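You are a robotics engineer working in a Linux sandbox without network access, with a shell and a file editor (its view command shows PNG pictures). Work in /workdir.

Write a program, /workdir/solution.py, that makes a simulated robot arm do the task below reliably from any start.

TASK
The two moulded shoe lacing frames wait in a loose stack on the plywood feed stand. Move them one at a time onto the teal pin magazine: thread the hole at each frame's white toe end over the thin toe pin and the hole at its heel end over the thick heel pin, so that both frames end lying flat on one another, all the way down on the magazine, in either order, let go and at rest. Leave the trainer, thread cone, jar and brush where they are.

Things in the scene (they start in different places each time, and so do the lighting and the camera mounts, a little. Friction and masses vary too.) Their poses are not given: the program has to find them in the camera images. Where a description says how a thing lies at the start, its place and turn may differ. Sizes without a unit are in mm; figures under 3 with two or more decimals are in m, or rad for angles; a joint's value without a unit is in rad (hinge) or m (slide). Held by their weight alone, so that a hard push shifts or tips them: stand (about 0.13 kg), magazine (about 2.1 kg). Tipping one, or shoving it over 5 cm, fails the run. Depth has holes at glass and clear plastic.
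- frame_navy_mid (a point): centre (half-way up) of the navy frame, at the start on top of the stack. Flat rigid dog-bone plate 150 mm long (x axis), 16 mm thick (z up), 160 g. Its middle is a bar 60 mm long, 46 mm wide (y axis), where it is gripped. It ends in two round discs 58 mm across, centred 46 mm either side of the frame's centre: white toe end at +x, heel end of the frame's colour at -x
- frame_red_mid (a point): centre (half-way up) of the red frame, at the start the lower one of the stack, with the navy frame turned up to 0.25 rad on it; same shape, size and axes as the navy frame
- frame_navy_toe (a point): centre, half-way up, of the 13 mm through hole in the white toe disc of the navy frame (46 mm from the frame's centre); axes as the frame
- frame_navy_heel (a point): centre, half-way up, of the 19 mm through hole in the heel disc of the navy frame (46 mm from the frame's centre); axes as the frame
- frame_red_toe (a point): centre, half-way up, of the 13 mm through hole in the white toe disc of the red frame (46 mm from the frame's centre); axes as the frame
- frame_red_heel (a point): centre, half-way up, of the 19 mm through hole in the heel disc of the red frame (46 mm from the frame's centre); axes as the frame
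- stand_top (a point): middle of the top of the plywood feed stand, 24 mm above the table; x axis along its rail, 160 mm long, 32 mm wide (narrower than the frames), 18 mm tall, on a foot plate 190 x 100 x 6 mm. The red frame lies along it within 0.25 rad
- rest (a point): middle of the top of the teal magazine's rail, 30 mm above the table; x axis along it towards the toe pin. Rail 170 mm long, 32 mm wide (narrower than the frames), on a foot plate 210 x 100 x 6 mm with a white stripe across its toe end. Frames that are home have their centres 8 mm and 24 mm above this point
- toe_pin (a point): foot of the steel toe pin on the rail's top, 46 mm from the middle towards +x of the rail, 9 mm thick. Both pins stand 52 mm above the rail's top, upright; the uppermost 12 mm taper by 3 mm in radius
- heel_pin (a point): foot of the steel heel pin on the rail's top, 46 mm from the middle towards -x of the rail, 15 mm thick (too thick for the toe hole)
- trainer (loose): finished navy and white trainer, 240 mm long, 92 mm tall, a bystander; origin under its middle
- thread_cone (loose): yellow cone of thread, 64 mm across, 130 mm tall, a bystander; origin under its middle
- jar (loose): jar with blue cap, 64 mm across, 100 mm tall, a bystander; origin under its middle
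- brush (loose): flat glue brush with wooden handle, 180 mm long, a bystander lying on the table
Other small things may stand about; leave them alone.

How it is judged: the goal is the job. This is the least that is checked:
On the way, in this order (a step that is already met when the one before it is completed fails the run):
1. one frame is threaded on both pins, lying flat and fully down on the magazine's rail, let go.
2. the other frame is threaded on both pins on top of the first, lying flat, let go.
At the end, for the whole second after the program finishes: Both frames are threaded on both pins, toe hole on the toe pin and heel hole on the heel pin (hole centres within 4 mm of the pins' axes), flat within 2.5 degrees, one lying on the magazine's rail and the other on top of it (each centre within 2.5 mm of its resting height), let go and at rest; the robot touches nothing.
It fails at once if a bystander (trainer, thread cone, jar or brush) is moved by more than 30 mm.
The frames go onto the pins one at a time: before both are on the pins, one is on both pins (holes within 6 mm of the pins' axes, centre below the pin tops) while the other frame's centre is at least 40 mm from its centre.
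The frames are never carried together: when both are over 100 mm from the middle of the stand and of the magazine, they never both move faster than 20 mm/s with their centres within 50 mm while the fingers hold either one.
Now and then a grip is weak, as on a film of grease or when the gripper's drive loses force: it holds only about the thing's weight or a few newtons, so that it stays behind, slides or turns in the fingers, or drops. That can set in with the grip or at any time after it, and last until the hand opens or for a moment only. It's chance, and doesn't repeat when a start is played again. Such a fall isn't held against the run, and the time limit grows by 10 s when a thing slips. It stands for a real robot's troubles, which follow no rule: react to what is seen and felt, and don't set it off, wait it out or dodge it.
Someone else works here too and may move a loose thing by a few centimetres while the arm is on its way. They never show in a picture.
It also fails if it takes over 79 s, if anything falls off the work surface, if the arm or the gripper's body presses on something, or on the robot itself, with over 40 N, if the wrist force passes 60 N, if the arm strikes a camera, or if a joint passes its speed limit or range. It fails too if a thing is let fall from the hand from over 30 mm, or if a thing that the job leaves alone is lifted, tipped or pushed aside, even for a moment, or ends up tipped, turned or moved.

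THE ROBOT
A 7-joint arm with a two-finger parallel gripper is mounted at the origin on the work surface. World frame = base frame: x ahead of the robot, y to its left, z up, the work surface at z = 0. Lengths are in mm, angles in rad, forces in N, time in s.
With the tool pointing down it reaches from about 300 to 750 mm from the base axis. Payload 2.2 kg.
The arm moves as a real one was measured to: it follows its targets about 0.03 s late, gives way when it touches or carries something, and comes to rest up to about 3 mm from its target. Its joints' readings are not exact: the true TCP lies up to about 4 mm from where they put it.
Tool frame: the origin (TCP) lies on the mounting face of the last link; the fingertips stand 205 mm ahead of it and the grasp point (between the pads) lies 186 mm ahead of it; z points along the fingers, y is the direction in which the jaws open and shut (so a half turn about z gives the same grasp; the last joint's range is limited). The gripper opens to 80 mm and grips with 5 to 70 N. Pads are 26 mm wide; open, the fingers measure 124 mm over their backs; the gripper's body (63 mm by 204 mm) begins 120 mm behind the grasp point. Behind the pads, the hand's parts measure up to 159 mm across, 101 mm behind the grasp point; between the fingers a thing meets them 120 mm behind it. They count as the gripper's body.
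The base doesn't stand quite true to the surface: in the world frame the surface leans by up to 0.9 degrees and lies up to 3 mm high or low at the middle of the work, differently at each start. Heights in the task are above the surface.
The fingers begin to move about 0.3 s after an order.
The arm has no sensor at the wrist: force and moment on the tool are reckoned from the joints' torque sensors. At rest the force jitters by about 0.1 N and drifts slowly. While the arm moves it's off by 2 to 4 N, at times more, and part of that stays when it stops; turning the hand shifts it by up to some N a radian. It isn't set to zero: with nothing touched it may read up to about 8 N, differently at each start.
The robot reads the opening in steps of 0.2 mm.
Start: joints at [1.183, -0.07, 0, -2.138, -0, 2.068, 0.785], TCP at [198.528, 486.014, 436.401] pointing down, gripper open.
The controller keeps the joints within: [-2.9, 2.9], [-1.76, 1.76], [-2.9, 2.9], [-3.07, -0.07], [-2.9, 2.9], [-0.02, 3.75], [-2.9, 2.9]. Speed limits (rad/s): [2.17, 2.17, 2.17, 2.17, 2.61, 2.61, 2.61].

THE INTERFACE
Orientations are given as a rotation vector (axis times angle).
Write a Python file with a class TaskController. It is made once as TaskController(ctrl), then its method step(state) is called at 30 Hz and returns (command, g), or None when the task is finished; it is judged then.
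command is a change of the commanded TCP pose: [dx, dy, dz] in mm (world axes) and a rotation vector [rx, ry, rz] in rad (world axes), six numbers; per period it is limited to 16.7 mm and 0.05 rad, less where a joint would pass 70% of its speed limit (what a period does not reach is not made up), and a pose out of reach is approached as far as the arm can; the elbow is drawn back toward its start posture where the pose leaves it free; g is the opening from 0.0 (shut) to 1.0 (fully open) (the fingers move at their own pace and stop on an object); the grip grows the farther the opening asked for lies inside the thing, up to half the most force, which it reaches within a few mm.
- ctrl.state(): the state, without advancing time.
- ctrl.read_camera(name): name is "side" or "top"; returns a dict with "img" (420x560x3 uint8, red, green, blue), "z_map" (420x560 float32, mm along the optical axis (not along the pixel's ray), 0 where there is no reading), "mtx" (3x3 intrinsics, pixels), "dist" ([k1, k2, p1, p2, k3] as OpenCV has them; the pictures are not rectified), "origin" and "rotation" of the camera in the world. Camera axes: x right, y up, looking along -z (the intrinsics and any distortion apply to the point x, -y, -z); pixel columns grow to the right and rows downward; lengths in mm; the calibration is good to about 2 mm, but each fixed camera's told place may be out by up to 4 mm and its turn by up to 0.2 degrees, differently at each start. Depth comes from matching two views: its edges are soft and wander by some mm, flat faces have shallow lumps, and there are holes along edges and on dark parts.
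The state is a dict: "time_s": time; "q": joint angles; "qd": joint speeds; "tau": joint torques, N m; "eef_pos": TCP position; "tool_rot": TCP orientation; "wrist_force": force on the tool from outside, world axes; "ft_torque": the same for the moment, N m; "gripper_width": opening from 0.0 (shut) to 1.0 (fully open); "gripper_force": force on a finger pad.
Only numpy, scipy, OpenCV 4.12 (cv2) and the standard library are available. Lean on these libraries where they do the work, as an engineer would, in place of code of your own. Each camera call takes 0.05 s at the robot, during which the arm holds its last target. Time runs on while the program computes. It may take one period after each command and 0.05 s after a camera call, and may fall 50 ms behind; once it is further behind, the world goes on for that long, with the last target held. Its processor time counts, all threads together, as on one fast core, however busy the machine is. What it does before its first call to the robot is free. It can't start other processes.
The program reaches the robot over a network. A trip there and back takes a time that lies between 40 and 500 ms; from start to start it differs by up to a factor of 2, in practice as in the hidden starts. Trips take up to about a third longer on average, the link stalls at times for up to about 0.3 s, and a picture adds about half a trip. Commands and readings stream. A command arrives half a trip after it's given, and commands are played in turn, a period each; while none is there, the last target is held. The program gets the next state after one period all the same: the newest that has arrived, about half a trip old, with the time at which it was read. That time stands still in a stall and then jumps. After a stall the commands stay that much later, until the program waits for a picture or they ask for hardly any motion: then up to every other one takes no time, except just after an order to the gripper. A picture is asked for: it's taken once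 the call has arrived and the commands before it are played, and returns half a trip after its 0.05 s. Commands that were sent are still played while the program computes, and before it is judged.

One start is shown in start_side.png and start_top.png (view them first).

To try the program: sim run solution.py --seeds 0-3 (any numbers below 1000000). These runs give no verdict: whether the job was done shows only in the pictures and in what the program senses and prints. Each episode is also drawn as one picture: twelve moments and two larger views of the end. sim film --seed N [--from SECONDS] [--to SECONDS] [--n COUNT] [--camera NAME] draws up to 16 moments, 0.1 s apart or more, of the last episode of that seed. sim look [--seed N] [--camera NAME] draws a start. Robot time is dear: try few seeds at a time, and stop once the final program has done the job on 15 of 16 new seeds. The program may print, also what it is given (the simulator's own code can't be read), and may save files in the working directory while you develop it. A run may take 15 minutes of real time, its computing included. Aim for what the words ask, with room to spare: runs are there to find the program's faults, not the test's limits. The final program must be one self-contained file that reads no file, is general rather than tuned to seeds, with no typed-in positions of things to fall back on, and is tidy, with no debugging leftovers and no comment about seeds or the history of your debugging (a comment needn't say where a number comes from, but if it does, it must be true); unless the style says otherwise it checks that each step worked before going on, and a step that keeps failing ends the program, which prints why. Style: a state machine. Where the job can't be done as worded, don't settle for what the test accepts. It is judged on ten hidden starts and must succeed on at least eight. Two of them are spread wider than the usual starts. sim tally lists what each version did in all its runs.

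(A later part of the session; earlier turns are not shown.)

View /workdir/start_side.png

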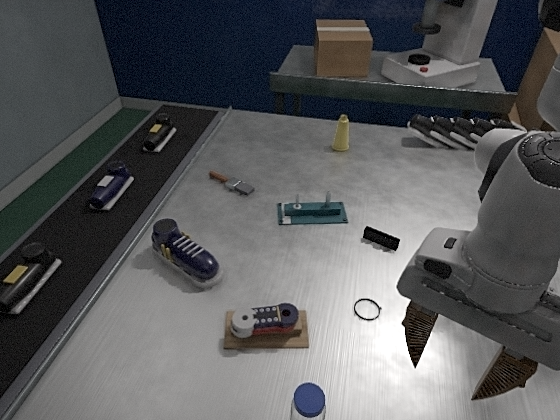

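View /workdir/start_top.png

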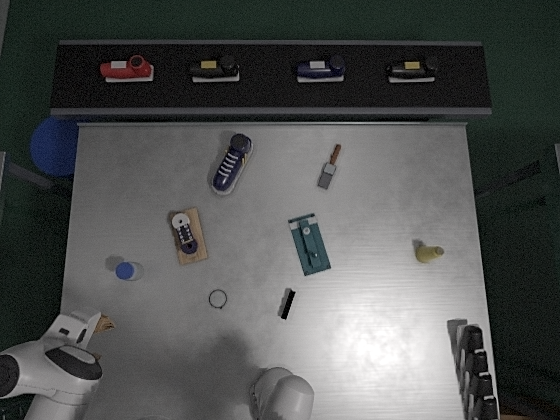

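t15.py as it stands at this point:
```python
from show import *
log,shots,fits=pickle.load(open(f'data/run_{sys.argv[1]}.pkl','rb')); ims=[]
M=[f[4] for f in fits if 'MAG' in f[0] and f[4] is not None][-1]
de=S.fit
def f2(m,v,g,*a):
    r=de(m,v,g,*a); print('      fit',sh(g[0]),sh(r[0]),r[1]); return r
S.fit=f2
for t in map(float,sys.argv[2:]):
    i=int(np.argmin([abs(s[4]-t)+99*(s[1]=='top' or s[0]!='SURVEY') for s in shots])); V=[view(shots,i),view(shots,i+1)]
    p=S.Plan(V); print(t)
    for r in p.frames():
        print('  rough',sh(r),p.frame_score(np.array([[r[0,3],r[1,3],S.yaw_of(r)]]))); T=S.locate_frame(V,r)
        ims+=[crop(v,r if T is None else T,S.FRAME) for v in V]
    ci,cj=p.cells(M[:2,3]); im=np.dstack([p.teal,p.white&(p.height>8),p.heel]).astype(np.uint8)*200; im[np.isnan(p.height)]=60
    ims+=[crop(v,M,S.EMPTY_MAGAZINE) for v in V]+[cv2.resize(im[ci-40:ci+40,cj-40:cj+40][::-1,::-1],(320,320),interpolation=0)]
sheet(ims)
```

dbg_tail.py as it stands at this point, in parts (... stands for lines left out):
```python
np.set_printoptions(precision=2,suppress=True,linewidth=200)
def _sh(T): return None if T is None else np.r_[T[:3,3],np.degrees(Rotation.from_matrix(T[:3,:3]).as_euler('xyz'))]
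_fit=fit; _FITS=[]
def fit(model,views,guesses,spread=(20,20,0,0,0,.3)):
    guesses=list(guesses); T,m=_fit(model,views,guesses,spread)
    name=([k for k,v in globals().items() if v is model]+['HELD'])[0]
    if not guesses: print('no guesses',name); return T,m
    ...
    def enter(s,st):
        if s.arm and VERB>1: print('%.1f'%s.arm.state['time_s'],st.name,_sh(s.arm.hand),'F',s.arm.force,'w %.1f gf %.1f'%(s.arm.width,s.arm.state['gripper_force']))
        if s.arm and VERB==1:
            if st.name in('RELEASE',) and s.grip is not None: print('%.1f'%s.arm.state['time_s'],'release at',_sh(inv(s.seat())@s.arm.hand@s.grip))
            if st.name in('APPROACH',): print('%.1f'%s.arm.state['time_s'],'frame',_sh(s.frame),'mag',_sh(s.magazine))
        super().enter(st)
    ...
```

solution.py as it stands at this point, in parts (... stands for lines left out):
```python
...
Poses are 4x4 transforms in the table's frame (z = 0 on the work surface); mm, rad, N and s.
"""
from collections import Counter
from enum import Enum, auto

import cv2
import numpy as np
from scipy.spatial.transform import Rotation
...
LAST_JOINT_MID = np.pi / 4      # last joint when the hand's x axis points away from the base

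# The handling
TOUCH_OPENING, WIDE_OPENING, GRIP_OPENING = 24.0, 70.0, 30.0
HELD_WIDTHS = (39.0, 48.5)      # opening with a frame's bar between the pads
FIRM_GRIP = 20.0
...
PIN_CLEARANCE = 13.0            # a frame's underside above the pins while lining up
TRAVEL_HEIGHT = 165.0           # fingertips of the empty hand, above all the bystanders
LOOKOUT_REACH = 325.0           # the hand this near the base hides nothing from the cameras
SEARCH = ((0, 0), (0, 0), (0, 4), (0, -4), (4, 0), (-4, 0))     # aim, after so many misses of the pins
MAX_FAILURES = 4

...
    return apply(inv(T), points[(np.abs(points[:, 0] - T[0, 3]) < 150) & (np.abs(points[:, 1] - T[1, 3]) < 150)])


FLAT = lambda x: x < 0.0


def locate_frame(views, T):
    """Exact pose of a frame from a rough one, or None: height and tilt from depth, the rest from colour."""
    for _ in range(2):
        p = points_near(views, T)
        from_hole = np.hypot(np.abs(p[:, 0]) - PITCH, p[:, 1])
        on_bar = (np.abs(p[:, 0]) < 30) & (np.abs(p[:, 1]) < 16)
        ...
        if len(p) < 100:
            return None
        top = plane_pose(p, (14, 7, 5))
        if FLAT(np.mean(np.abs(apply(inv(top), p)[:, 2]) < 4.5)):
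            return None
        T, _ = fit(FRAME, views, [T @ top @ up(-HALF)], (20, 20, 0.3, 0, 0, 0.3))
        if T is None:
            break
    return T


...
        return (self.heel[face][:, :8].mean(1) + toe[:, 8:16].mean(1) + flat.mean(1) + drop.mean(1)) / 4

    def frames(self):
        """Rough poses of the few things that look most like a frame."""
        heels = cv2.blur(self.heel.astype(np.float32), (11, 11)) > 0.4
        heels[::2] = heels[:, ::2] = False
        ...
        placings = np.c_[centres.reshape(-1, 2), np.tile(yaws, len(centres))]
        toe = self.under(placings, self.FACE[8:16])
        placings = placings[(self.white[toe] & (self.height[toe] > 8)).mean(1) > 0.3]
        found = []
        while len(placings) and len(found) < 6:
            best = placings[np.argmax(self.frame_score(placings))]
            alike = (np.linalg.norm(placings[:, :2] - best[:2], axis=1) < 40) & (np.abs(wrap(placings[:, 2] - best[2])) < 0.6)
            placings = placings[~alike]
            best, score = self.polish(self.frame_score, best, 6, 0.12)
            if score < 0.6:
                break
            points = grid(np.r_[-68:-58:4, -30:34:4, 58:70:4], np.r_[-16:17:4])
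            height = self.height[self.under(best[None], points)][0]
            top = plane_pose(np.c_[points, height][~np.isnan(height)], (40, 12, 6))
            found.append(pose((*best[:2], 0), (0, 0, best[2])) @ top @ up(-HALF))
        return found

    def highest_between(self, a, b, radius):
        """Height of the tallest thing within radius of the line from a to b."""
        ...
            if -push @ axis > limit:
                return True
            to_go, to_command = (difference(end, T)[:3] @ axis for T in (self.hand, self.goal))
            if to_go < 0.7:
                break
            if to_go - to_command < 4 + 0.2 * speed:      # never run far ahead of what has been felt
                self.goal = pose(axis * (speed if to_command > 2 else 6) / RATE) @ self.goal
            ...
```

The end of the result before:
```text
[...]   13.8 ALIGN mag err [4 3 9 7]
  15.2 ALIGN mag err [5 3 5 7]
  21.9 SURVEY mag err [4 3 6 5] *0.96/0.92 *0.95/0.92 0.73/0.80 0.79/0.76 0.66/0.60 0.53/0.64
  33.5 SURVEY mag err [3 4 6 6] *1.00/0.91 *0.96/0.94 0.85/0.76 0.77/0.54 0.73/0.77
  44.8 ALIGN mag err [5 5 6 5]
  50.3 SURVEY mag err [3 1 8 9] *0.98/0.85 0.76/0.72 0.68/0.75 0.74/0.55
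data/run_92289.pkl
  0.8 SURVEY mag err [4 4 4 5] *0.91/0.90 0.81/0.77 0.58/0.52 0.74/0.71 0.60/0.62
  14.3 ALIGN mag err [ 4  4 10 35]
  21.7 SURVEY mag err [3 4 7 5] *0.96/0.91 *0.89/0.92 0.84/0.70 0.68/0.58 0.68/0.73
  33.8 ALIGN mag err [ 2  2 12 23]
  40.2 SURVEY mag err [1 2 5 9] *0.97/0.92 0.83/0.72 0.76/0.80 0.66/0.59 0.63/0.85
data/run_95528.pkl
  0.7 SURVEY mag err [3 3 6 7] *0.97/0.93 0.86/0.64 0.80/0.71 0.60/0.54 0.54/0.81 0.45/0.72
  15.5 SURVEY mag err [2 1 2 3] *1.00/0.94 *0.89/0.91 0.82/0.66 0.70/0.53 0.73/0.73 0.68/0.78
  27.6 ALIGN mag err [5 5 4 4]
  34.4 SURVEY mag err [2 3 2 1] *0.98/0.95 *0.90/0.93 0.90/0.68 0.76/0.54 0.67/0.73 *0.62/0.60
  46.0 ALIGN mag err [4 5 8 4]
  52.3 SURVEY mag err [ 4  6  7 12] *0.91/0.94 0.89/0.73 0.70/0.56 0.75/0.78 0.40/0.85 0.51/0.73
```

```bash
cd /workdir; python3 t15.py 95528 34.4 | tail -8; sed -n '/^class State/,$p' solution.py
```

View /workdir/a.png

```text
      fit [745.78  41.62  61.74   6.5   -4.17 -24.02] None 0.7253836225232577
  rough [809.3   18.74  70.6   -3.37   8.54 154.45] [0.76]
      fit [809.56  17.87  71.27   1.19  13.55 154.35] None 0.7049962094413457
  rough [760.18  38.21  63.95  -6.6    3.71 165.37] [0.67]
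      fit [759.95  37.92  63.6   -3.89   2.51 165.48] None 0.5444957823493345
  rough [664.98  79.68   0.07  -0.49  -3.69 161.02] [0.62]
      fit [663.07  79.92  -7.12   2.89 -13.93 160.8 ] [650.48  72.71  -4.12   4.55 -13.49 153.82] 0.41302374973867906
      fit [650.54  73.49  -4.84  -1.03 -14.29 153.8 ] [647.86  72.39  -4.33  -0.35 -14.32 151.05] 0.3527755845692884
class State(Enum):
    CALIBRATE = auto()      # find the table and bring the two cameras into agreement
    SURVEY = auto()         # find magazine and frames, choose the next frame
    APPROACH = auto()       # hover over it and check that it is still there
    TOUCH = auto()          # feel its height
    GRASP = auto()
    LIFT = auto()
    CARRY = auto()
    ALIGN = auto()          # line up its holes with the pins
    THREAD = auto()         # lower it down the pins
    PUT_BACK = auto()       # lay down a frame that is badly held
    RELEASE = auto()
    WITHDRAW = auto()       # take the arm out of the cameras' way
    DONE = auto()
    FAILED = auto()


class TaskController:
    """Each state is a generator method of the same name that returns the next state."""

    def __init__(self, ctrl):
        self.ctrl = ctrl
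        self.arm = None
        self.cameras = {}
        self.plan = None
        self.magazine = None        # pose of the middle of the rail's top
        self.seated = 0             # frames that are home
        self.frame = None           # where the chosen frame lies
        self.parking = None         # the last flat place that a frame was taken from
        self.grip = None            # the frame's pose in the hand, while one is held
        self.misses = 0             # of the pins, with the present grip
        self.failures = Counter()
        self.reason = None          # why the program gives up
        self.enter(State.CALIBRATE)

    def enter(self, state):
        self.state = state
        self.action = None if state in (State.DONE, State.FAILED) else getattr(self, state.name.lower())()

    def step(self, state):
        self.arm = self.arm or Arm(state)
        self.arm.state = state
        if self.grip is not None and self.arm.width < HELD_WIDTHS[0]:
            self.grip = None
            self.enter(self.retry("the frame slipped out of the fingers", State.RELEASE))
        while self.action is not None:
            try:
                next(self.action)
                return self.arm.command()
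            except StopIteration as finished:
                self.enter(finished.value)
        print("Both frames are home." if self.state is State.DONE else f"Giving up: {self.reason}.")
        return None

    def retry(self, why, then):
        """Note a failure and go on to `then`; if the step keeps failing, wind up instead."""
        print(f"{self.arm.state['time_s']:.1f} s, {self.state.name}: {why}")
        self.failures[self.state] += 1
        if self.failures[self.state] < MAX_FAILURES or self.reason:
            return then
        self.reason = f"{self.state.name} failed {MAX_FAILURES} times, last because {why}"
        return State.PUT_BACK if self.grip is not None else State.RELEASE

    # -- looking
    def look(self, *names):
        views = [View(self.cameras[name], self.ctrl.read_camera(name)) for name in names]
        self.arm.state = self.ctrl.state()
        return views

    def magazine_model(self):
        return LOADED_MAGAZINE if self.seated else EMPTY_MAGAZINE

    def find_magazine(self, views, plan):
        return fit(self.magazine_model(), views, plan.magazines(self.magazine))[0]

    def seat(self):
        """Where the next frame is to lie."""
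        return self.magazine @ up(HALF + THICK * self.seated)

    def layer_of(self, frame):
        """1 for a frame that is home on the rail, 2 on top of another, else 0."""
        height = (frame[2, 3] - RAIL_TOP + HALF) / THICK
        home = hole_gap(frame, self.magazine) < 6 and tilt_of(frame) < 0.09 and abs(height - round(height)) < 0.22
        return round(height) if home and round(height) in (1, 2) else 0

    def see_held_frame(self, view):
        """Pose of the frame in the hand, or None.  One camera can't tell higher from farther, so two
        accounts are compared: it sits as it was gripped and the arm is a little off, or it has slid."""
        expected = self.arm.hand @ self.grip
        firm, firm_misfit = fit_held(view, expected, (8, 5, 0, 0, 0, 0.005))
        p = points_near([view], expected)
        ends = [p[(np.abs(p[:, 0] - x) < 10) & (np.abs(np.abs(p[:, 1]) - 15) < 5) & (np.abs(p[:, 2] - 20) < 55), 2]
                for x in (-PITCH, PITCH)]
        tops = [np.percentile(end, 80) for end in ends if len(end) > 10] or [HALF]
        guess = expected @ pose((0, 0, np.mean(tops) - HALF), (0, np.arctan2(tops[0] - tops[-1], 2 * PITCH), 0))
        slid, slid_misfit = fit_held(view, guess, (10, 0, 10, 0, 0.3, 0))
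        if firm is None or slid is None:
            return slid if firm is None else firm
        far_off = abs((inv(expected) @ firm)[1, 3]) > 5
        turned = tilt_of(inv(expected) @ slid) > 0.04 and slid_misfit < firm_misfit - 0.03
        return slid if far_off or turned else firm

    def note_grip(self, seen, learn):
        """The jaws centre the frame, so what is seen of an offset across them is the arm's own error."""
        self.grip = inv(self.arm.hand) @ seen
        if learn:
            self.arm.set_table(self.arm.table @ pose(-self.grip[1, 3] * self.arm.hand[:3, 1]))
        self.grip[1, 3] = 0

    # -- states
    def calibrate(self):
        yield
        shots = {name: self.ctrl.read_camera(name) for name in ("side", "top")}
        self.cameras = {name: Camera(shot) for name, shot in shots.items()}
        views = [View(self.cameras[name], shot) for name, shot in shots.items()]
        rough = list(Plan(views).magazines(None))
        clearer, _ = min((fit(EMPTY_MAGAZINE, [view], rough) for view in views), key=lambda result: result[1])
        seen = [None] if clearer is None else [fit(EMPTY_MAGAZINE, [view], [clearer], slack=0.15)[0] for view in views]
        if any(T is None for T in seen):
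            return self.retry("the magazine is not seen by both cameras", State.CALIBRATE)
        self.magazine = clearer
        middle = np.mean([T[:3, 3] for T in seen], axis=0)
        for camera, T in zip(self.cameras.values(), seen):
            camera.pose = pose(middle - T[:3, 3]) @ camera.pose
        side, top = (camera.table for camera in self.cameras.values())
        self.arm.set_table(displaced(side, difference(top, side) / 2))
        return State.SURVEY

    def survey(self):
        yield
        views = self.look("side", "top")
        self.plan = Plan(views)
        magazine = self.find_magazine(views, self.plan)
        if magazine is None:
            return self.retry("the magazine is not found", State.WITHDRAW)
        self.magazine = magazine
        frames = [T for T in (locate_frame(views, rough) for rough in self.plan.frames()) if T is not None]
        layers = [self.layer_of(T) for T in frames]
        if max(layers, default=0) > self.seated:
            self.failures.clear()
        self.seated = max(layers, default=0)
        if self.seated == 2:
            return State.DONE
        loose = [T for T, layer in zip(frames, layers) if not layer]
        if not loose:
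            return self.retry("no loose frame is found", State.WITHDRAW)
        self.frame = max(loose, key=lambda T: T[2, 3])
        resting = RESTING_HEIGHTS[np.argmin(np.abs(RESTING_HEIGHTS - self.frame[2, 3]))]
        if tilt_of(self.frame) < 0.06 and abs(resting - self.frame[2, 3]) < 4 and hole_gap(self.frame, magazine) > 80:
            self.frame = self.parking = level(self.frame, resting)
        return State.APPROACH

    def jaws_on(self, frame):
        """The frame's pose, or its half turn: whichever suits the last joint here and at the magazine."""
        return min((pose(rotvec=(0, 0, turn)) for turn in (0, np.pi)),
                   key=lambda flip: max(abs(Arm.twist(T @ flip)) for T in (frame, self.magazine)))

    def approach(self):
        arm = self.arm
        arm.opening = TOUCH_OPENING
        hover = self.frame @ up(HALF + HOVER) @ self.jaws_on(self.frame)
        yield from arm.move(up(TRAVEL_HEIGHT - hover[2, 3]) @ hover, hover)
        if not (yield from arm.arrive()):
            return self.retry("the arm does not reach the frame", State.WITHDRAW)
        seen, _ = fit(FRAME, self.look("side"), [self.frame])
        if seen is None or hole_gap(seen, self.frame) > 10:
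            return self.retry("the frame has moved", State.WITHDRAW)
        self.frame = seen
        return State.TOUCH

    def touch(self):
        arm = self.arm
        yield from arm.move(self.frame @ up(HALF + HOVER) @ self.jaws_on(self.frame))
        if not (yield from arm.creep(self.frame, 16, 4.5, -self.frame[:3, 2])):
            return self.retry("the frame is not felt", State.WITHDRAW)
        yield from arm.wait(0.15)
        error = (inv(self.frame) @ arm.hand)[2, 3] - HALF + 0.2
        if abs(error) > 8:
            return self.retry("something else is in the way", State.WITHDRAW)
        if np.isclose(self.frame[2, 3], RESTING_HEIGHTS).any():
            arm.set_table(arm.table @ up(error))
        else:
            self.frame = self.frame @ up(error)
        return State.GRASP

    def grasp(self):
        arm = self.arm
        above = self.frame @ up(HALF + 4) @ self.jaws_on(self.frame)
        if arm.width > HELD_WIDTHS[0]:      # gripping anew: let go before rising
            yield from arm.open_to(WIDE_OPENING)
        arm.opening = WIDE_OPENING
        yield from arm.move(above)
        if not (yield from arm.open_to(WIDE_OPENING)):
            return self.retry("the fingers do not open", State.WITHDRAW)
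        if (yield from arm.creep(self.frame @ up(HALF - BITE), 30, 7, -self.frame[:3, 2])):
            yield from arm.ease_off()
            if (inv(self.frame) @ arm.hand)[2, 3] > 2:
                return self.retry("the fingers land on something", State.WITHDRAW)
        arm.opening = GRIP_OPENING
        yield from arm.until(lambda: arm.width < HELD_WIDTHS[1] and arm.grips_firmly, 1.5)
        yield from arm.wait(0.1)
        if not HELD_WIDTHS[0] < arm.width < HELD_WIDTHS[1]:
            return self.retry(f"the fingers close to {arm.width:.0f} mm", State.RELEASE)
        if not arm.grips_firmly:
            return self.retry("the grip is weak", State.GRASP)

        view, = self.look("side")
        flip = self.jaws_on(self.frame)
        expected = arm.hand @ flip @ up((inv(arm.hand) @ self.frame)[2, 3])
        seen, _ = fit_held(view, expected, (8, 8, 0, 0, 0, 0.005))
        if seen is None:
            return self.retry("the frame is not seen between the fingers", State.RELEASE)
        if abs((inv(arm.hand) @ seen)[0, 3]) > 10:
            return self.retry("the frame is gripped off its middle", State.RELEASE)
        self.note_grip(seen, learn=not self.seated)     # what was learnt at the pins is worth more
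        self.frame, self.misses = seen, 0
        return State.LIFT

    def carry_height(self, start, end):
        """Height for a held frame's centre to clear the pins and all else on the way."""
        return max(self.plan.highest_between(start, end, 90) + 15, RAIL_TOP + PIN_LENGTH + PIN_CLEARANCE) + HALF

    def lift(self):
        arm = self.arm
        start = arm.hand
        if arm.grips_firmly and (yield from arm.creep(up(6) @ start, 40, 16, (0, 0, 1))):
            yield from arm.ease_off()
            return self.retry("the frame is stuck", State.RELEASE)
        if not arm.grips_firmly:
            yield from arm.creep(start, 30, 5)
            self.grip = None
            return self.retry("the grip has weakened", State.GRASP)
        yield from arm.move(level(self.frame, self.carry_height(self.frame, self.magazine)) @ inv(self.grip), speed=250)
        return State.CARRY

    def above_pins(self):
        """Where the held frame is lined up."""
        return self.magazine @ pose((*SEARCH[self.misses], PIN_LENGTH + PIN_CLEARANCE + HALF))

    def carry(self):
        arm, target = self.arm, self.above_pins()
        yield from arm.move(level(target, (arm.goal @ self.grip)[2, 3]) @ inv(self.grip), target @ inv(self.grip), speed=320)
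        return State.ALIGN

    def align(self):
        arm = self.arm
        for _ in range(4):
            if not (yield from arm.arrive()):
                return self.retry("the arm does not reach the magazine", State.PUT_BACK)
            views = self.look("side")
            magazine, _ = fit(self.magazine_model(), views, [self.magazine])
            if magazine is None or hole_gap(magazine, self.magazine) > 2.5:
                found = self.find_magazine(views, Plan(views, ceiling=RAIL_TOP + PIN_LENGTH))
                magazine = magazine if found is None else found
                if magazine is None:
                    return self.retry("the magazine is not found", State.ALIGN)
                self.magazine = magazine
            seen = self.see_held_frame(*views)
            if seen is None:
                return self.retry("the frame is not seen in the hand", State.PUT_BACK)
            self.note_grip(seen, learn=True)
            if tilt_of(self.grip) > 0.25:
                return self.retry("the frame has turned in the fingers", State.PUT_BACK)
            target = self.above_pins()
            yield from arm.move(target @ inv(self.grip), speed=120)
            if hole_gap(seen, target) < 7 and tilt_of(seen) < 0.03:
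                return State.THREAD
        return self.retry("the frame does not stay lined up", State.PUT_BACK)

    def thread(self):
        arm = self.arm
        seat = self.seat()
        start = arm.goal
        yield from arm.creep(up(-3) @ seat @ inv(self.grip), 24, 8)
        yield from arm.ease_off()
        short = (arm.hand @ self.grip)[2, 3] - seat[2, 3]
        if short < 4:
            seen = self.see_held_frame(*self.look("side"))
            if seen is not None and seen[2, 3] < seat[2, 3] + 12:
                return State.RELEASE
        self.misses += 1
        yield from arm.move(up(start[2, 3] - arm.goal[2, 3]) @ arm.goal, speed=80)
        if self.misses == len(SEARCH):
            return self.retry("the frame does not go down the pins", State.PUT_BACK)
        print(f"{arm.state['time_s']:.1f} s, THREAD: stopped {short:.0f} mm short, lining up again")
        return State.ALIGN

    def put_back(self):
        arm = self.arm
        place = self.parking if self.parking is not None else self.frame
        here = arm.goal @ self.grip
        height = max(self.carry_height(here, place), here[2, 3])
        route = (level(here, height), level(place, height), place @ up(20))
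        yield from arm.move(*(T @ inv(self.grip) for T in route), speed=300)
        yield from arm.arrive()
        yield from arm.creep(up(-3) @ place @ inv(self.grip), 25, 7)
        yield from arm.ease_off()
        return State.RELEASE

    def release(self):
        self.grip = None
        if not (yield from self.arm.open_to(WIDE_OPENING)):
            return self.retry("the fingers do not open", State.WITHDRAW if self.reason else State.RELEASE)
        return State.WITHDRAW

    def withdraw(self):
        arm = self.arm
        bearing = 0.3 * np.arctan2(arm.goal[1, 3], arm.goal[0, 3])
        lookout = pose(rotvec=(0, 0, bearing)) @ pose((LOOKOUT_REACH, 0, TRAVEL_HEIGHT))
        yield from arm.move(up(TRAVEL_HEIGHT - arm.goal[2, 3]) @ arm.goal, lookout, speed=340)
        return State.FAILED if self.reason else State.SURVEY
```

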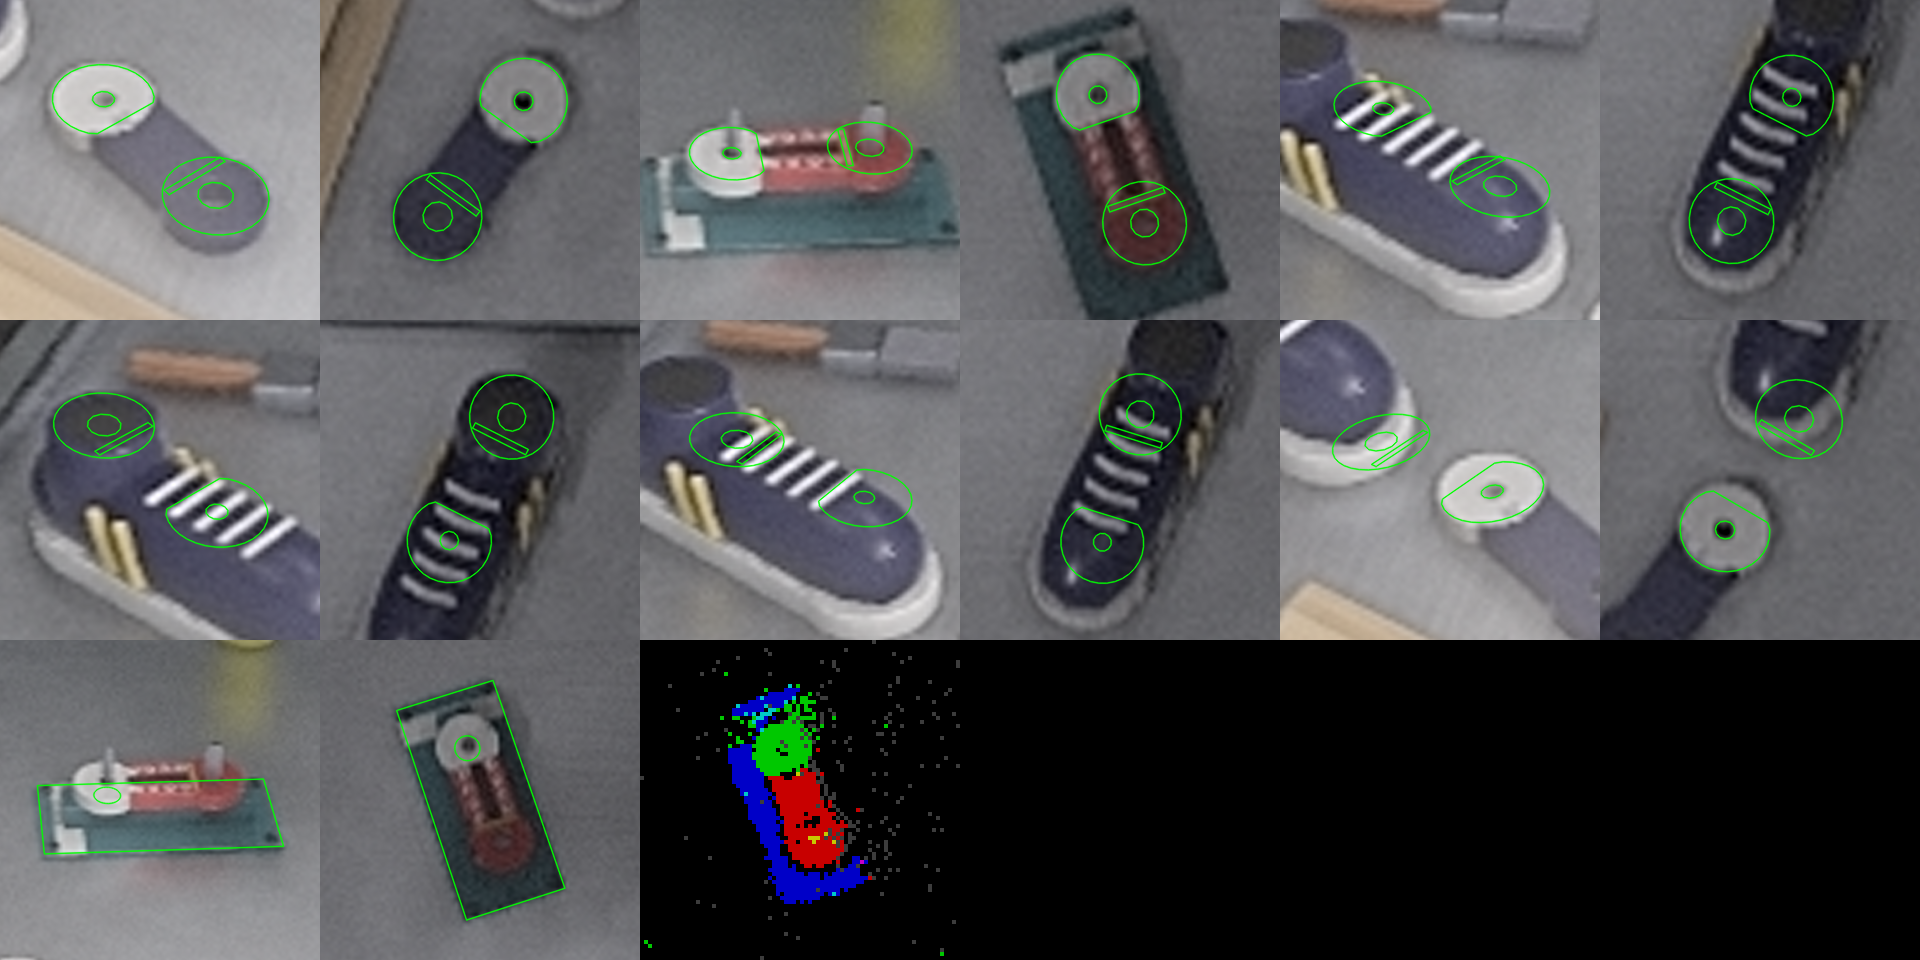

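```bash
cd /workdir; python3 - <<'E'
s=open('solution.py').read()
def rep(a,b,cnt=1):
    global s
    assert s.count(a)>=1,a
    s=s.replace(a,b)
def between(a,b,new):
    global s
    i=s.index(a); j=s.index(b,i) if b else len(s); s=s[:i]+new+s[j:]
rep('FLAT = lambda x: x < 0.0\n\n\n','')
rep('''    for _ in range(2):
        p = points_near''','''    for least_flat in (0.7, 0.78):
        p = points_near''')
rep('if FLAT(np.mean(np.abs(apply(inv(top), p)[:, 2]) < 4.5)):','if np.mean(np.abs(apply(inv(top), p)[:, 2]) < 4.5) < least_flat:')
rep('''        if T is None:
            break
    return T''','''        if T is None or T[2, 3] < HALF / 2:
            return None
    return T''')
rep('''        found = []
        while len(placings) and len(found) < 6:
''','''        for _ in range(6):
            if not len(placings):
                return
''')
rep('''            if score < 0.6:
                break
''','''            if score < 0.6:
                return
''')
rep('''            found.append(pose((*best[:2], 0), (0, 0, best[2])) @ top @ up(-HALF))
        return found
''','''            yield pose((*best[:2], 0), (0, 0, best[2])) @ top @ up(-HALF)

    def share_above(self, frame, points):
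        """Share of the points (in the frame's axes) that have something standing over them."""
        p = apply(frame, points)
        return np.mean(self.height[self.cells(p[:, :2])] > p[:, 2])
''')
rep("Rough poses of the few things that look most like a frame.","Rough poses of the few things that look most like a frame, the likeliest first.")
rep('''            if to_go < 0.7:
                break''','''            if to_go < 0.7 and to_command < 2.5:
                break''')
between('class State(Enum):',None,'''class State(Enum):
    CALIBRATE = auto()      # find the table and bring the two cameras into agreement
    SURVEY = auto()         # find magazine and frames, choose the next frame
    APPROACH = auto()       # hover over it and check that it is still there
    TOUCH = auto()          # feel its height
    DRAG = auto()           # slide a fallen frame away from what is in a finger's way
    STRADDLE = auto()       # lower the open fingers beside its bar
    GRIP = auto()
    LIFT = auto()
    CARRY = auto()
    ALIGN = auto()          # line up its holes with the pins
    RELOCATE = auto()       # step aside so that both cameras can find the magazine
    THREAD = auto()         # lower it down the pins
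    PUT_BACK = auto()       # lay down a frame that can't be threaded as it is held
    RELEASE = auto()
    WITHDRAW = auto()       # take the arm out of the cameras' way
    DONE = auto()
    FAILED = auto()


class TaskController:
    """Each state is a generator method of the same name that returns the next state."""

    def __init__(self, ctrl):
        self.ctrl = ctrl
        self.arm = None
        self.cameras = {}
        self.plan = None
        self.magazine = None        # pose of the middle of the rail's top
        self.relocated = False      # both cameras have found the magazine with this frame in the hand
        self.seated = 0             # frames that are home
        self.frame = None           # where the chosen frame lies
        self.confirmed = False      # two surveys running have found it in the same place
        self.parking = None         # the last flat place that a frame was taken from
        self.grip = None            # the frame's pose in the hand, while one is held
        self.misses = 0             # of the pins, with the present grip
        self.failures = Counter()
        self.reason = None          # why the program gives up
        self.enter(State.CALIBRATE)

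    def enter(self, state):
        self.state = state
        self.action = None if state in (State.DONE, State.FAILED) else getattr(self, state.name.lower())()

    def step(self, state):
        self.arm = self.arm or Arm(state)
        self.arm.state = state
        if self.grip is not None and self.arm.width < HELD_WIDTHS[0]:
            self.grip = None
            self.enter(self.retry("the frame slipped out of the fingers", State.RELEASE))
        while self.action is not None:
            try:
                next(self.action)
                return self.arm.command()
            except StopIteration as finished:
                self.enter(finished.value)
        print("Both frames are home." if self.state is State.DONE else f"Giving up: {self.reason}.")
        return None

    def report(self, message):
        print(f"{self.arm.state['time_s']:.1f} s, {self.state.name}: {message}")

    def retry(self, why, then):
        """Note a failure and go on to `then`; if the step keeps failing, wind up instead."""
        self.report(why)
        self.failures[self.state] += 1
        if self.failures[self.state] < MAX_FAILURES or self.reason:
            return then
        self.reason = f"{self.state.name} failed {MAX_FAILURES} times, last because {why}"
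        return State.PUT_BACK if self.grip is not None else State.RELEASE

    # -- looking
    def look(self, *names):
        views = [View(self.cameras[name], self.ctrl.read_camera(name)) for name in names]
        self.arm.state = self.ctrl.state()
        return views

    def fit_magazine(self, views, guesses):
        return fit(LOADED_MAGAZINE if self.seated else EMPTY_MAGAZINE, views, guesses)[0]

    def track_magazine(self, views):
        """Follow the magazine, should someone have moved it; tells whether it is seen."""
        seen = self.fit_magazine(views, [self.magazine])
        if seen is None or hole_gap(seen, self.magazine) > 2.5:
            plan = Plan(views, ceiling=RAIL_TOP + PIN_LENGTH)
            seen = self.fit_magazine(views, [self.magazine if seen is None else seen, *plan.magazines(self.magazine)])
            self.magazine = self.magazine if seen is None else seen
        return seen is not None

    def find_frames(self, views):
        """The frames in sight: one on the pins is looked for there, the rest all over the table."""
        frames = []
        for rough in chain([self.magazine @ up(THICK)], self.plan.frames()):
            if all(hole_gap(rough, T) > 15 for T in frames):
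                frame = locate_frame(views, rough)
                if frame is not None and all(hole_gap(frame, T) > 8 for T in frames):
                    frames.append(frame)
            if len(frames) == 2 or any(self.layer_of(T) == 2 for T in frames):
                break
        return frames

    def layer_of(self, frame):
        """1 for a frame that is home on the rail, 2 on top of another, else 0."""
        height = (frame[2, 3] - RAIL_TOP + HALF) / THICK
        home = hole_gap(frame, self.magazine) < 6 and tilt_of(frame) < 0.08 and abs(height - round(height)) < 0.16
        return round(height) if home and round(height) in (1, 2) else 0

    def see_held_frame(self, view):
        """Pose of the frame in the hand, or None.  One camera can't tell higher from farther, so two
        accounts are compared: it sits as it was gripped and the arm is a little off, or it has slid."""
        expected = self.arm.hand @ self.grip
        firm, firm_misfit = fit_held(view, expected, (8, 5, 0, 0, 0, 0.005))
        p = points_near([view], expected)
        ends = [p[(np.abs(p[:, 0] - x) < 10) & (np.abs(np.abs(p[:, 1]) - 15) < 5) & (np.abs(p[:, 2] - 20) < 55), 2]
                for x in (-PITCH, PITCH)]
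        tops = [np.percentile(end, 80) for end in ends if len(end) > 10] or [HALF]
        guess = expected @ pose((0, 0, np.mean(tops) - HALF), (0, np.arctan2(tops[0] - tops[-1], 2 * PITCH), 0))
        slid, slid_misfit = fit_held(view, guess, (10, 0, 10, 0, 0.3, 0))
        if firm is None or slid is None:
            return slid if firm is None else firm
        far_off = abs((inv(expected) @ firm)[1, 3]) > 6
        turned = tilt_of(inv(expected) @ slid) > 0.04 and slid_misfit < firm_misfit - 0.03
        return slid if far_off or turned else firm

    def note_grip(self, seen, learn):
        """The jaws centre the frame, so what is seen of an offset across them is the arm's own error."""
        self.grip = inv(self.arm.hand) @ seen
        if learn:
            self.arm.set_table(self.arm.table @ pose(-self.grip[1, 3] * self.arm.hand[:3, 1]))
        self.grip[1, 3] = 0

    # -- places
    def half_turn(self):
        """No turn or a half turn from frame to hand: whichever suits the last joint here and at the magazine."""
        return min((pose(rotvec=(0, 0, turn)) for turn in (0, np.pi)),
                   key=lambda turn: max(abs(Arm.twist(T @ turn)) for T in (self.frame, self.magazine)))

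    def over_frame(self, height):
        """Hand pose with the fingertips this far above the chosen frame's top."""
        return self.frame @ up(HALF + height) @ self.half_turn()

    def blocked_side(self):
        """The side (1 or -1) of the chosen frame where a finger has no room, else 0."""
        shares = {side: self.plan.share_above(self.frame, grid((-12, -4, 4, 12), side * np.array([35, 39, 43]), [3]))
                  for side in (1, -1)}
        side = max(shares, key=shares.get)
        return side if shares[side] > 0.4 else 0

    def carry_height(self, start, end):
        """Height for a held frame's centre to clear the pins and all else on the way."""
        return max(self.plan.highest_between(start, end, 90) + 15, RAIL_TOP + PIN_LENGTH + PIN_CLEARANCE) + HALF

    def above_pins(self):
        """Where the held frame is lined up."""
        return self.magazine @ pose((*SEARCH[self.misses], PIN_LENGTH + PIN_CLEARANCE + HALF))

    def lookout(self):
        bearing = 0.3 * np.arctan2(self.arm.goal[1, 3], self.arm.goal[0, 3])
        return pose(rotvec=(0, 0, bearing)) @ pose((LOOKOUT_REACH, 0, TRAVEL_HEIGHT))

    def bring(self, *route, speed):
        """Move the hand so that the held frame goes through the route's poses."""
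        yield from self.arm.move(*(T @ inv(self.grip) for T in route), speed=speed)

    # -- states
    def calibrate(self):
        yield
        shots = {name: self.ctrl.read_camera(name) for name in ("side", "top")}
        self.cameras = {name: Camera(shot) for name, shot in shots.items()}
        views = [View(self.cameras[name], shot) for name, shot in shots.items()]
        rough = list(Plan(views).magazines(None))
        clearer, _ = min((fit(EMPTY_MAGAZINE, [view], rough) for view in views), key=lambda result: result[1])
        seen = [None] if clearer is None else [fit(EMPTY_MAGAZINE, [view], [clearer], slack=0.15)[0] for view in views]
        if any(T is None for T in seen):
            return self.retry("the magazine is not seen by both cameras", State.CALIBRATE)
        self.magazine = clearer.copy()
        self.magazine[:3, 3] = np.mean([T[:3, 3] for T in seen], axis=0)
        for camera, T in zip(self.cameras.values(), seen):
            camera.pose = pose(self.magazine[:3, 3] - T[:3, 3]) @ camera.pose
        side, top = (camera.table for camera in self.cameras.values())
        self.arm.set_table(displaced(side, difference(top, side) / 2))
        return State.SURVEY

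    def survey(self):
        yield
        views = self.look("side", "top")
        self.plan = Plan(views)
        magazine = self.fit_magazine(views, self.plan.magazines(self.magazine))
        if magazine is None:
            return self.retry("the magazine is not found", State.WITHDRAW)
        self.magazine = magazine
        frames = self.find_frames(views)
        seated = max(map(self.layer_of, frames), default=0)
        if seated == 2:
            return State.DONE
        loose = [T for T in frames if not self.layer_of(T)]
        if not loose:
            return self.retry("no loose frame is found", State.WITHDRAW)
        if seated > self.seated:
            self.failures.clear()
        face = np.c_[Plan.FACE, np.full(len(Plan.FACE), HALF + 9)]
        frame = max(loose, key=lambda T: (self.plan.share_above(T, face) < 0.15, T[2, 3]))      # uncovered, highest
        resting = RESTING_HEIGHTS[np.argmin(np.abs(RESTING_HEIGHTS - frame[2, 3]))]
        if tilt_of(frame) < 0.06 and abs(resting - frame[2, 3]) < 3 and hole_gap(frame, magazine) > 80:
            frame = self.parking = level(frame, resting)
        self.confirmed = self.frame is not None and np.linalg.norm(difference(frame, self.frame)[:3]) < 4
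        self.frame, self.seated = frame, seated
        return State.APPROACH

    def approach(self):
        arm = self.arm
        arm.opening = TOUCH_OPENING
        hover = self.over_frame(HOVER)
        yield from arm.move(up(TRAVEL_HEIGHT - hover[2, 3]) @ hover, hover)
        if not (yield from arm.arrive()):
            return self.retry("the arm does not reach the frame", State.WITHDRAW)
        seen, _ = fit(FRAME, self.look("side"), [self.frame], slack=0.05)
        if seen is not None and hole_gap(seen, self.frame) < 10:
            self.frame = seen
        elif not self.confirmed:
            return self.retry("the frame is not seen where it was", State.WITHDRAW)
        return State.TOUCH

    def touch(self):
        arm = self.arm
        yield from arm.move(self.over_frame(HOVER))
        if not (yield from arm.creep(self.over_frame(-HALF), 16, 4.5, -self.frame[:3, 2])):
            return self.retry("the frame is not felt", State.WITHDRAW)
        yield from arm.wait(0.15)
        error = (inv(self.frame) @ arm.hand)[2, 3] - HALF
        if abs(error) > 9:
            return self.retry("something else is in the way", State.WITHDRAW)
        if self.frame[2, 3] in RESTING_HEIGHTS:     # its height is known, so the error is the arm's
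            arm.set_table(arm.table @ up(error))
        else:
            self.frame = self.frame @ up(error)
        return State.DRAG if self.blocked_side() else State.STRADDLE

    def drag(self):
        away = -self.blocked_side() * level(self.frame, 0)[:3, 1]
        yield from self.arm.move(pose(DRAG_DISTANCE * away) @ self.arm.goal, speed=60)
        yield from self.arm.wait(0.2)
        return self.retry("a finger had no room beside the frame", State.WITHDRAW)

    def straddle(self):
        arm = self.arm
        opening = NARROW_OPENING if self.failures[State.STRADDLE] % 2 else WIDE_OPENING
        arm.opening = opening
        yield from arm.move(self.over_frame(4))
        if not (yield from arm.open_to(opening)):
            return self.retry("the fingers do not open", State.WITHDRAW)
        if (yield from arm.creep(self.over_frame(-BITE), 30, 7, -self.frame[:3, 2])):
            yield from arm.ease_off()
            if (inv(self.frame) @ arm.hand)[2, 3] > 2:
                return self.retry("the fingers land on something", State.WITHDRAW)
        return State.GRIP

    def grip_frame(self):
        pass

    def lift(self):
        arm = self.arm
        start = arm.hand
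        if arm.grips_firmly and (yield from arm.creep(up(6) @ start, 40, 16, (0, 0, 1))):
            yield from arm.ease_off()
            return self.retry("the frame is stuck", State.RELEASE)
        if not arm.grips_firmly:
            yield from arm.creep(start, 30, 5)
            self.grip = None
            return self.retry("the grip has weakened", State.GRIP)
        height = self.carry_height(self.frame, self.magazine)
        if tilt_of(self.frame) > 0.1 or hole_gap(self.frame, self.magazine) < 120:
            yield from self.bring(up(height + 15 - self.frame[2, 3]) @ self.frame, speed=100)   # clear of the pins first
        yield from self.bring(level(self.frame, height), speed=250)
        return State.CARRY if arm.grips_firmly else self.retry("the grip has weakened", State.PUT_BACK)

    def carry(self):
        target = self.above_pins()
        yield from self.bring(level(target, (self.arm.goal @ self.grip)[2, 3]), target, speed=320)
        return State.ALIGN

    def align(self):
        arm = self.arm
        for _ in range(4):
            if not (yield from arm.arrive()):
                return self.retry("the arm does not reach the magazine", State.PUT_BACK)
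            view, = self.look("side")
            if not self.track_magazine([view]) and not self.relocated:
                return self.retry("the magazine is not seen", State.RELOCATE)
            seen = self.see_held_frame(view)
            if seen is None:
                self.report("the frame is not made out in the hand, going by feel")
                seen = arm.hand @ self.grip
            self.note_grip(seen, learn=True)
            if tilt_of(self.grip) > 0.25:
                return self.retry("the frame has turned in the fingers", State.PUT_BACK)
            target = self.above_pins()
            yield from self.bring(target, speed=120)
            if hole_gap(seen, target) < 7 and tilt_of(seen) < 0.03:
                return State.THREAD
        return self.retry("the frame does not stay lined up", State.PUT_BACK)

    def relocate(self):
        aside = level(self.lookout(), TRAVEL_HEIGHT) @ pose(rotvec=(0, 0, yaw_of(self.magazine)))
        yield from self.bring(level(self.above_pins(), TRAVEL_HEIGHT), aside, speed=320)
        yield from self.arm.stand_still()
        self.relocated = self.track_magazine(self.look("side", "top"))
        return State.CARRY if self.relocated else self.retry("the magazine is not found", State.PUT_BACK)

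    def thread(self):
        arm = self.arm
        start, seat = arm.goal, self.magazine @ up(HALF + THICK * self.seated)
        stopped = yield from arm.creep(up(-3) @ seat @ inv(self.grip), 24, 8)
        yield from arm.ease_off()
        short = (arm.hand @ self.grip)[2, 3] - seat[2, 3]
        if short < 4:
            seen = self.see_held_frame(*self.look("side"))
            if stopped if seen is None else seen[2, 3] < seat[2, 3] + 12:
                return State.RELEASE
        self.report(f"the frame is not down ({short:.0f} mm short)")
        self.misses += 1
        yield from arm.move(up(start[2, 3] - arm.goal[2, 3]) @ arm.goal, speed=80)
        return State.ALIGN if self.misses < len(SEARCH) else self.retry("the pins are not found", State.PUT_BACK)

    def put_back(self):
        arm = self.arm
        place = self.parking if self.parking is not None else self.frame
        here = arm.goal @ self.grip
        if hole_gap(here, place) > 10:
            height = max(self.carry_height(here, place), here[2, 3])
            yield from self.bring(level(here, height), level(place, height), speed=300)
        yield from self.bring(up(20) @ place, speed=200)
        yield from arm.arrive()
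        yield from arm.creep(up(-3) @ place @ inv(self.grip), 25, 7)
        yield from arm.ease_off()
        return State.RELEASE

    def release(self):
        self.grip = None
        if not (yield from self.arm.open_to(WIDE_OPENING)):
            return self.retry("the fingers do not open", State.WITHDRAW if self.reason else State.RELEASE)
        return State.WITHDRAW

    def withdraw(self):
        arm = self.arm
        yield from arm.move(up(TRAVEL_HEIGHT - arm.goal[2, 3]) @ arm.goal, self.lookout(), speed=340)
        return State.FAILED if self.reason else State.SURVEY
''')
rep('''    def grip_frame(self):
        pass
''','''    def clamp(self):
        arm = self.arm
        if arm.width < HELD_WIDTHS[1]:      # gripping anew
            yield from arm.open_to(NARROW_OPENING)
        arm.opening = GRIP_OPENING
        yield from arm.until(lambda: arm.width < HELD_WIDTHS[1] and arm.grips_firmly, 1.3)
        yield from arm.wait(0.1)
        if not HELD_WIDTHS[0] < arm.width < HELD_WIDTHS[1]:
            return self.retry(f"the fingers close to {arm.width:.0f} mm", State.RELEASE)
        if not arm.grips_firmly:
            return self.retry("the grip is weak", State.CLAMP)
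        expected = arm.hand @ self.half_turn() @ up((inv(arm.hand) @ self.frame)[2, 3])
        seen, _ = fit_held(*self.look("side"), expected, (8, 8, 0, 0, 0, 0.005))
        self.frame = expected if seen is None else seen
        if abs((inv(arm.hand) @ self.frame)[0, 3]) > 12:
            return self.retry("the frame is gripped off its middle", State.RELEASE)
        self.note_grip(self.frame, learn=not self.seated)       # what was learnt at the pins is worth more
        self.misses, self.relocated = 0, False
        return State.LIFT
''')
rep('State.GRIP','State.CLAMP'); rep('    GRIP = auto()\n','    CLAMP = auto()          # close them and see how the frame sits\n')
rep('from enum import Enum, auto\n','from enum import Enum, auto\nfrom itertools import chain\n')
rep('TOUCH_OPENING, WIDE_OPENING, GRIP_OPENING = 24.0, 70.0, 30.0','TOUCH_OPENING, GRIP_OPENING, NARROW_OPENING, WIDE_OPENING = 24.0, 30.0, 57.0, 70.0')
rep('SEARCH = (','DRAG_DISTANCE = 25.0\nSEARCH = (')
open('solution.py','w').write(s)
s=open('dbg_tail.py').read()
rep('def fit(model,views,guesses,spread=(20,20,0,0,0,.3)):','def fit(model,views,guesses,spread=(20,20,0,0,0,.3),slack=0):')
rep('_fit(model,views,guesses,spread)','_fit(model,views,guesses,spread,slack)')
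rep('inv(s.seat())','inv(s.magazine@up(8+16*s.seated))')
between('    def layer_of','    def see_held','''    def find_frames(s,v):
        R=super().find_frames(v)
        for T in R:
            if hole_gap(T,s.magazine)<120: print('    layer',s.layer_of(T),_sh(inv(s.magazine)@T))
        return R
''')
open('dbg_tail.py','w').write(s)
E
printf '(0,"CARRY",0.55)\n(1,"CARRY",0.62)\n(0,"CARRY",0.8)\n(1,"CARRY",0.95)\n' > data/dropq.txt
cat solution.py dbg_tail.py drop_tail.py > drop.py; for s in 14 15 16 17; do sim run drop.py --seeds $s; done
```

```text
seed 14: ran (64.31 s, 4.55 s of it while the program computed)
  peaks (forces smoothed over 0.04 s; joint_speed as a share of its limit): {'wrist_N': 12.63, 'joint_speed': 0.51}
  printed:
    DROP PLAN (0, 'CARRY', 0.55)
    1.2 frame [ 461.38 -265.09   48.      0.      0.     17.32] mag [481.52 101.01  30.     0.     0.    12.26]
    13.1 forced drop
    14.0 s, CARRY: the frame slipped out of the fingers
        layer 0 [-12.73 -57.16 -17.23   8.86  -0.8    0.32]
    16.9 frame [ 458.35 -265.53   32.      0.      0.     24.72] mag [481.72 100.85  30.     0.     0.    12.37]
        held ALIGN [1.91 0.73 0.   0.   0.   0.04] 0.20 0.20
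        held THREAD [ 0.49 -0.15  0.    0.    0.    0.01] 0.23 0.23
    34.1 release at [ 0.95 -0.31  0.43 -0.02 -0.06  0.04]
        layer 1 [ 0.89 -2.01  7.9  -0.91  0.11  0.88]
        layer 0 [-12.66 -57.99 -17.06   9.4   -0.59   0.51]
    37.0 frame [481.34  42.33  12.94   9.4   -0.59  12.66] mag [481.52 101.68  30.     0.     0.    12.15]
    42.4 s, DRAG: a finger had no room beside the frame
        layer 1 [ 1.16 -1.15  7.6   0.98 -0.47  0.78]
        layer 0 [-10.24 -82.83 -21.69   1.55  -0.4    0.02]
    44.3 frame [488.99  17.91   8.     0.     0.    12.2 ] mag [481.52 101.04  30.     0.     0.    12.18]
        held ALIGN [ 0.06 -0.8   0.    0.    0.    0.15] 0.21 0.22
        held THREAD [ 0.31  0.32 -0.    0.    0.   -0.04] 0.20 0.21
    59.7 release at [ 0.75 -0.01 -0.12  0.09 -0.02  0.  ]
        layer 2 [ 0.47 -0.23 23.91 -1.54 -0.18  0.19]
    Both frames are home.
    KEY 55851 worst misfits {'FRAME': 0.19, 'EMPTY_MAGAZINE': 0.4, 'LOADED_MAGAZINE': 0.25} best rejected 0.57
seed 14 drawn, picture: /workdir/pics/film_23_14.png
1 run
seed 15: ran (57.78 s, 4.28 s of it while the program computed)
  peaks (forces smoothed over 0.04 s; joint_speed as a share of its limit): {'wrist_N': 9.68, 'joint_speed': 0.46}
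  printed:
    DROP PLAN (1, 'CARRY', 0.62)
    1.2 frame [510.96 217.43  48.     0.     0.   -28.24] mag [ 483.47 -236.88   30.      0.      0.     -8.92]
        held ALIGN [-2.51  0.51 -0.    0.    0.    0.06] 0.18 0.17
        held THREAD [ 0.12  0.08  0.   -0.    0.   -0.04] 0.22 0.21
    19.6 release at [ 0.72 -0.23  0.15  0.09 -0.07 -0.01]
        layer 1 [ 1.33 -1.37  6.99 -0.63  0.24  0.38]
    22.6 frame [507.8  223.2   32.     0.     0.   -25.04] mag [ 483.22 -237.16   30.      0.      0.     -9.13]
    33.2 forced drop
    34.0 s, CARRY: the frame slipped out of the fingers
        layer 1 [ 1.21 -1.04  7.34 -0.85 -0.3   0.61]
        layer 0 [ -7.82  62.94 -18.45  -6.26   0.12  -7.88]
    37.2 frame [ 485.35 -174.07   11.55   -6.26    0.12  -16.9 ] mag [ 483.2  -237.46   30.      0.      0.     -9.02]
        held ALIGN [-1.05 -0.49  0.   -0.    0.   -0.1 ] 0.21 0.20
        held ALIGN [-0.46  0.13  0.    0.    0.   -0.11] 0.19 0.18
        held THREAD [ 0.41  0.92  0.   -0.    0.    0.01] 0.20 0.20
    52.7 release at [ 0.53 -0.13  0.59  0.08 -0.02 -0.03]
        layer 2 [ 1.78 -1.61 22.96 -2.71  0.01 -1.31]
    Both frames are home.
    KEY 62610 worst misfits {'FRAME': 0.28, 'EMPTY_MAGAZINE': 0.27, 'LOADED_MAGAZINE': 0.4} best rejected 0.69
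seed 15 drawn, picture: /workdir/pics/film_24_15.png
1 run
seed 16: ran (57.29 s, 4.65 s of it while the program computed)
  peaks (forces smoothed over 0.04 s; joint_speed as a share of its limit): {'wrist_N': 11.94, 'joint_speed': 0.42}; upsets: ['magazine was moved 20 mm at 3.5 s']
  printed:
    DROP PLAN (0, 'CARRY', 0.8)
    1.5 frame [ 433.46 -204.42   48.      0.      0.    -14.18] mag [418.73 231.35  30.     0.     0.    20.17]
    14.5 forced drop
    15.4 s, ALIGN: the frame slipped out of the fingers
        layer 0 [-24.99 -84.89 -19.45   4.17  -0.39   9.35]
    18.4 frame [ 430.12 -207.3    32.      0.      0.    -18.78] mag [438.43 226.74  30.     0.     0.    20.59]
        held ALIGN [ 0.25 -1.18  0.    0.    0.    0.41] 0.19 0.21
        held THREAD [ 0.36  0.45  0.   -0.    0.   -0.01] 0.26 0.26
    34.6 release at [ 0.73 -0.04  0.68  0.01  0.    0.04]
        layer 1 [ 0.65 -0.91  7.8  -0.26 -0.11 -0.07]
        layer 0 [-25.36 -85.02 -19.75   1.73  -1.05   9.6 ]
    37.7 frame [445.04 138.15   8.     0.     0.    30.36] mag [438.62 226.64  30.     0.     0.    20.76]
        held ALIGN [ 0.01 -0.77  0.   -0.    0.    0.08] 0.28 0.29
        held THREAD [ 0.24  0.95  0.    0.    0.   -0.03] 0.20 0.19
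    52.4 release at [ 0.57  0.05 -0.07  0.12  0.01 -0.01]
        layer 2 [ 0.7   0.33 23.86 -2.12  0.3  -1.52]
    Both frames are home.
    KEY 89029 worst misfits {'FRAME': 0.29, 'EMPTY_MAGAZINE': 0.35, 'LOADED_MAGAZINE': 0.37} best rejected 0.79
seed 16 drawn, picture: /workdir/pics/film_25_16.png
1 run
seed 17: ran (38.18 s, 3.03 s of it while the program computed)
  peaks (forces smoothed over 0.04 s; joint_speed as a share of its limit): {'wrist_N': 12.72, 'joint_speed': 0.51}
  printed:
    DROP PLAN (1, 'CARRY', 0.95)
    1.3 frame [588.   154.83  48.     0.     0.   -17.69] mag [ 507.75 -211.42   30.      0.      0.      6.42]
        held ALIGN [-1.65 -2.72  0.    0.    0.   -0.09] 0.15 0.15
        held THREAD [ 0.46  0.92  0.   -0.    0.   -0.09] 0.12 0.11
    18.4 release at [ 0.54 -0.29 -0.31  0.09 -0.05 -0.  ]
        layer 1 [ 0.73  2.35  8.02 -1.39  0.09  0.04]
    21.6 frame [581.32 154.31  32.     0.     0.   -20.04] mag [ 507.71 -211.75   30.      0.      0.      6.41]
    32.3 forced drop
        held ALIGN [ 4.78  0.4   0.    0.    0.   -0.05] 0.45 0.39
    33.4 s, ALIGN: the frame slipped out of the fingers
        layer 2 [-1.17  2.39 23.99  0.05  1.01 -1.03]
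    Both frames are home.
    KEY 63741 worst misfits {'FRAME': 0.19, 'EMPTY_MAGAZINE': 0.25, 'LOADED_MAGAZINE': 0.22} best rejected 0.53
seed 17 drawn, picture: /workdir/pics/film_26_17.png
1 run
```

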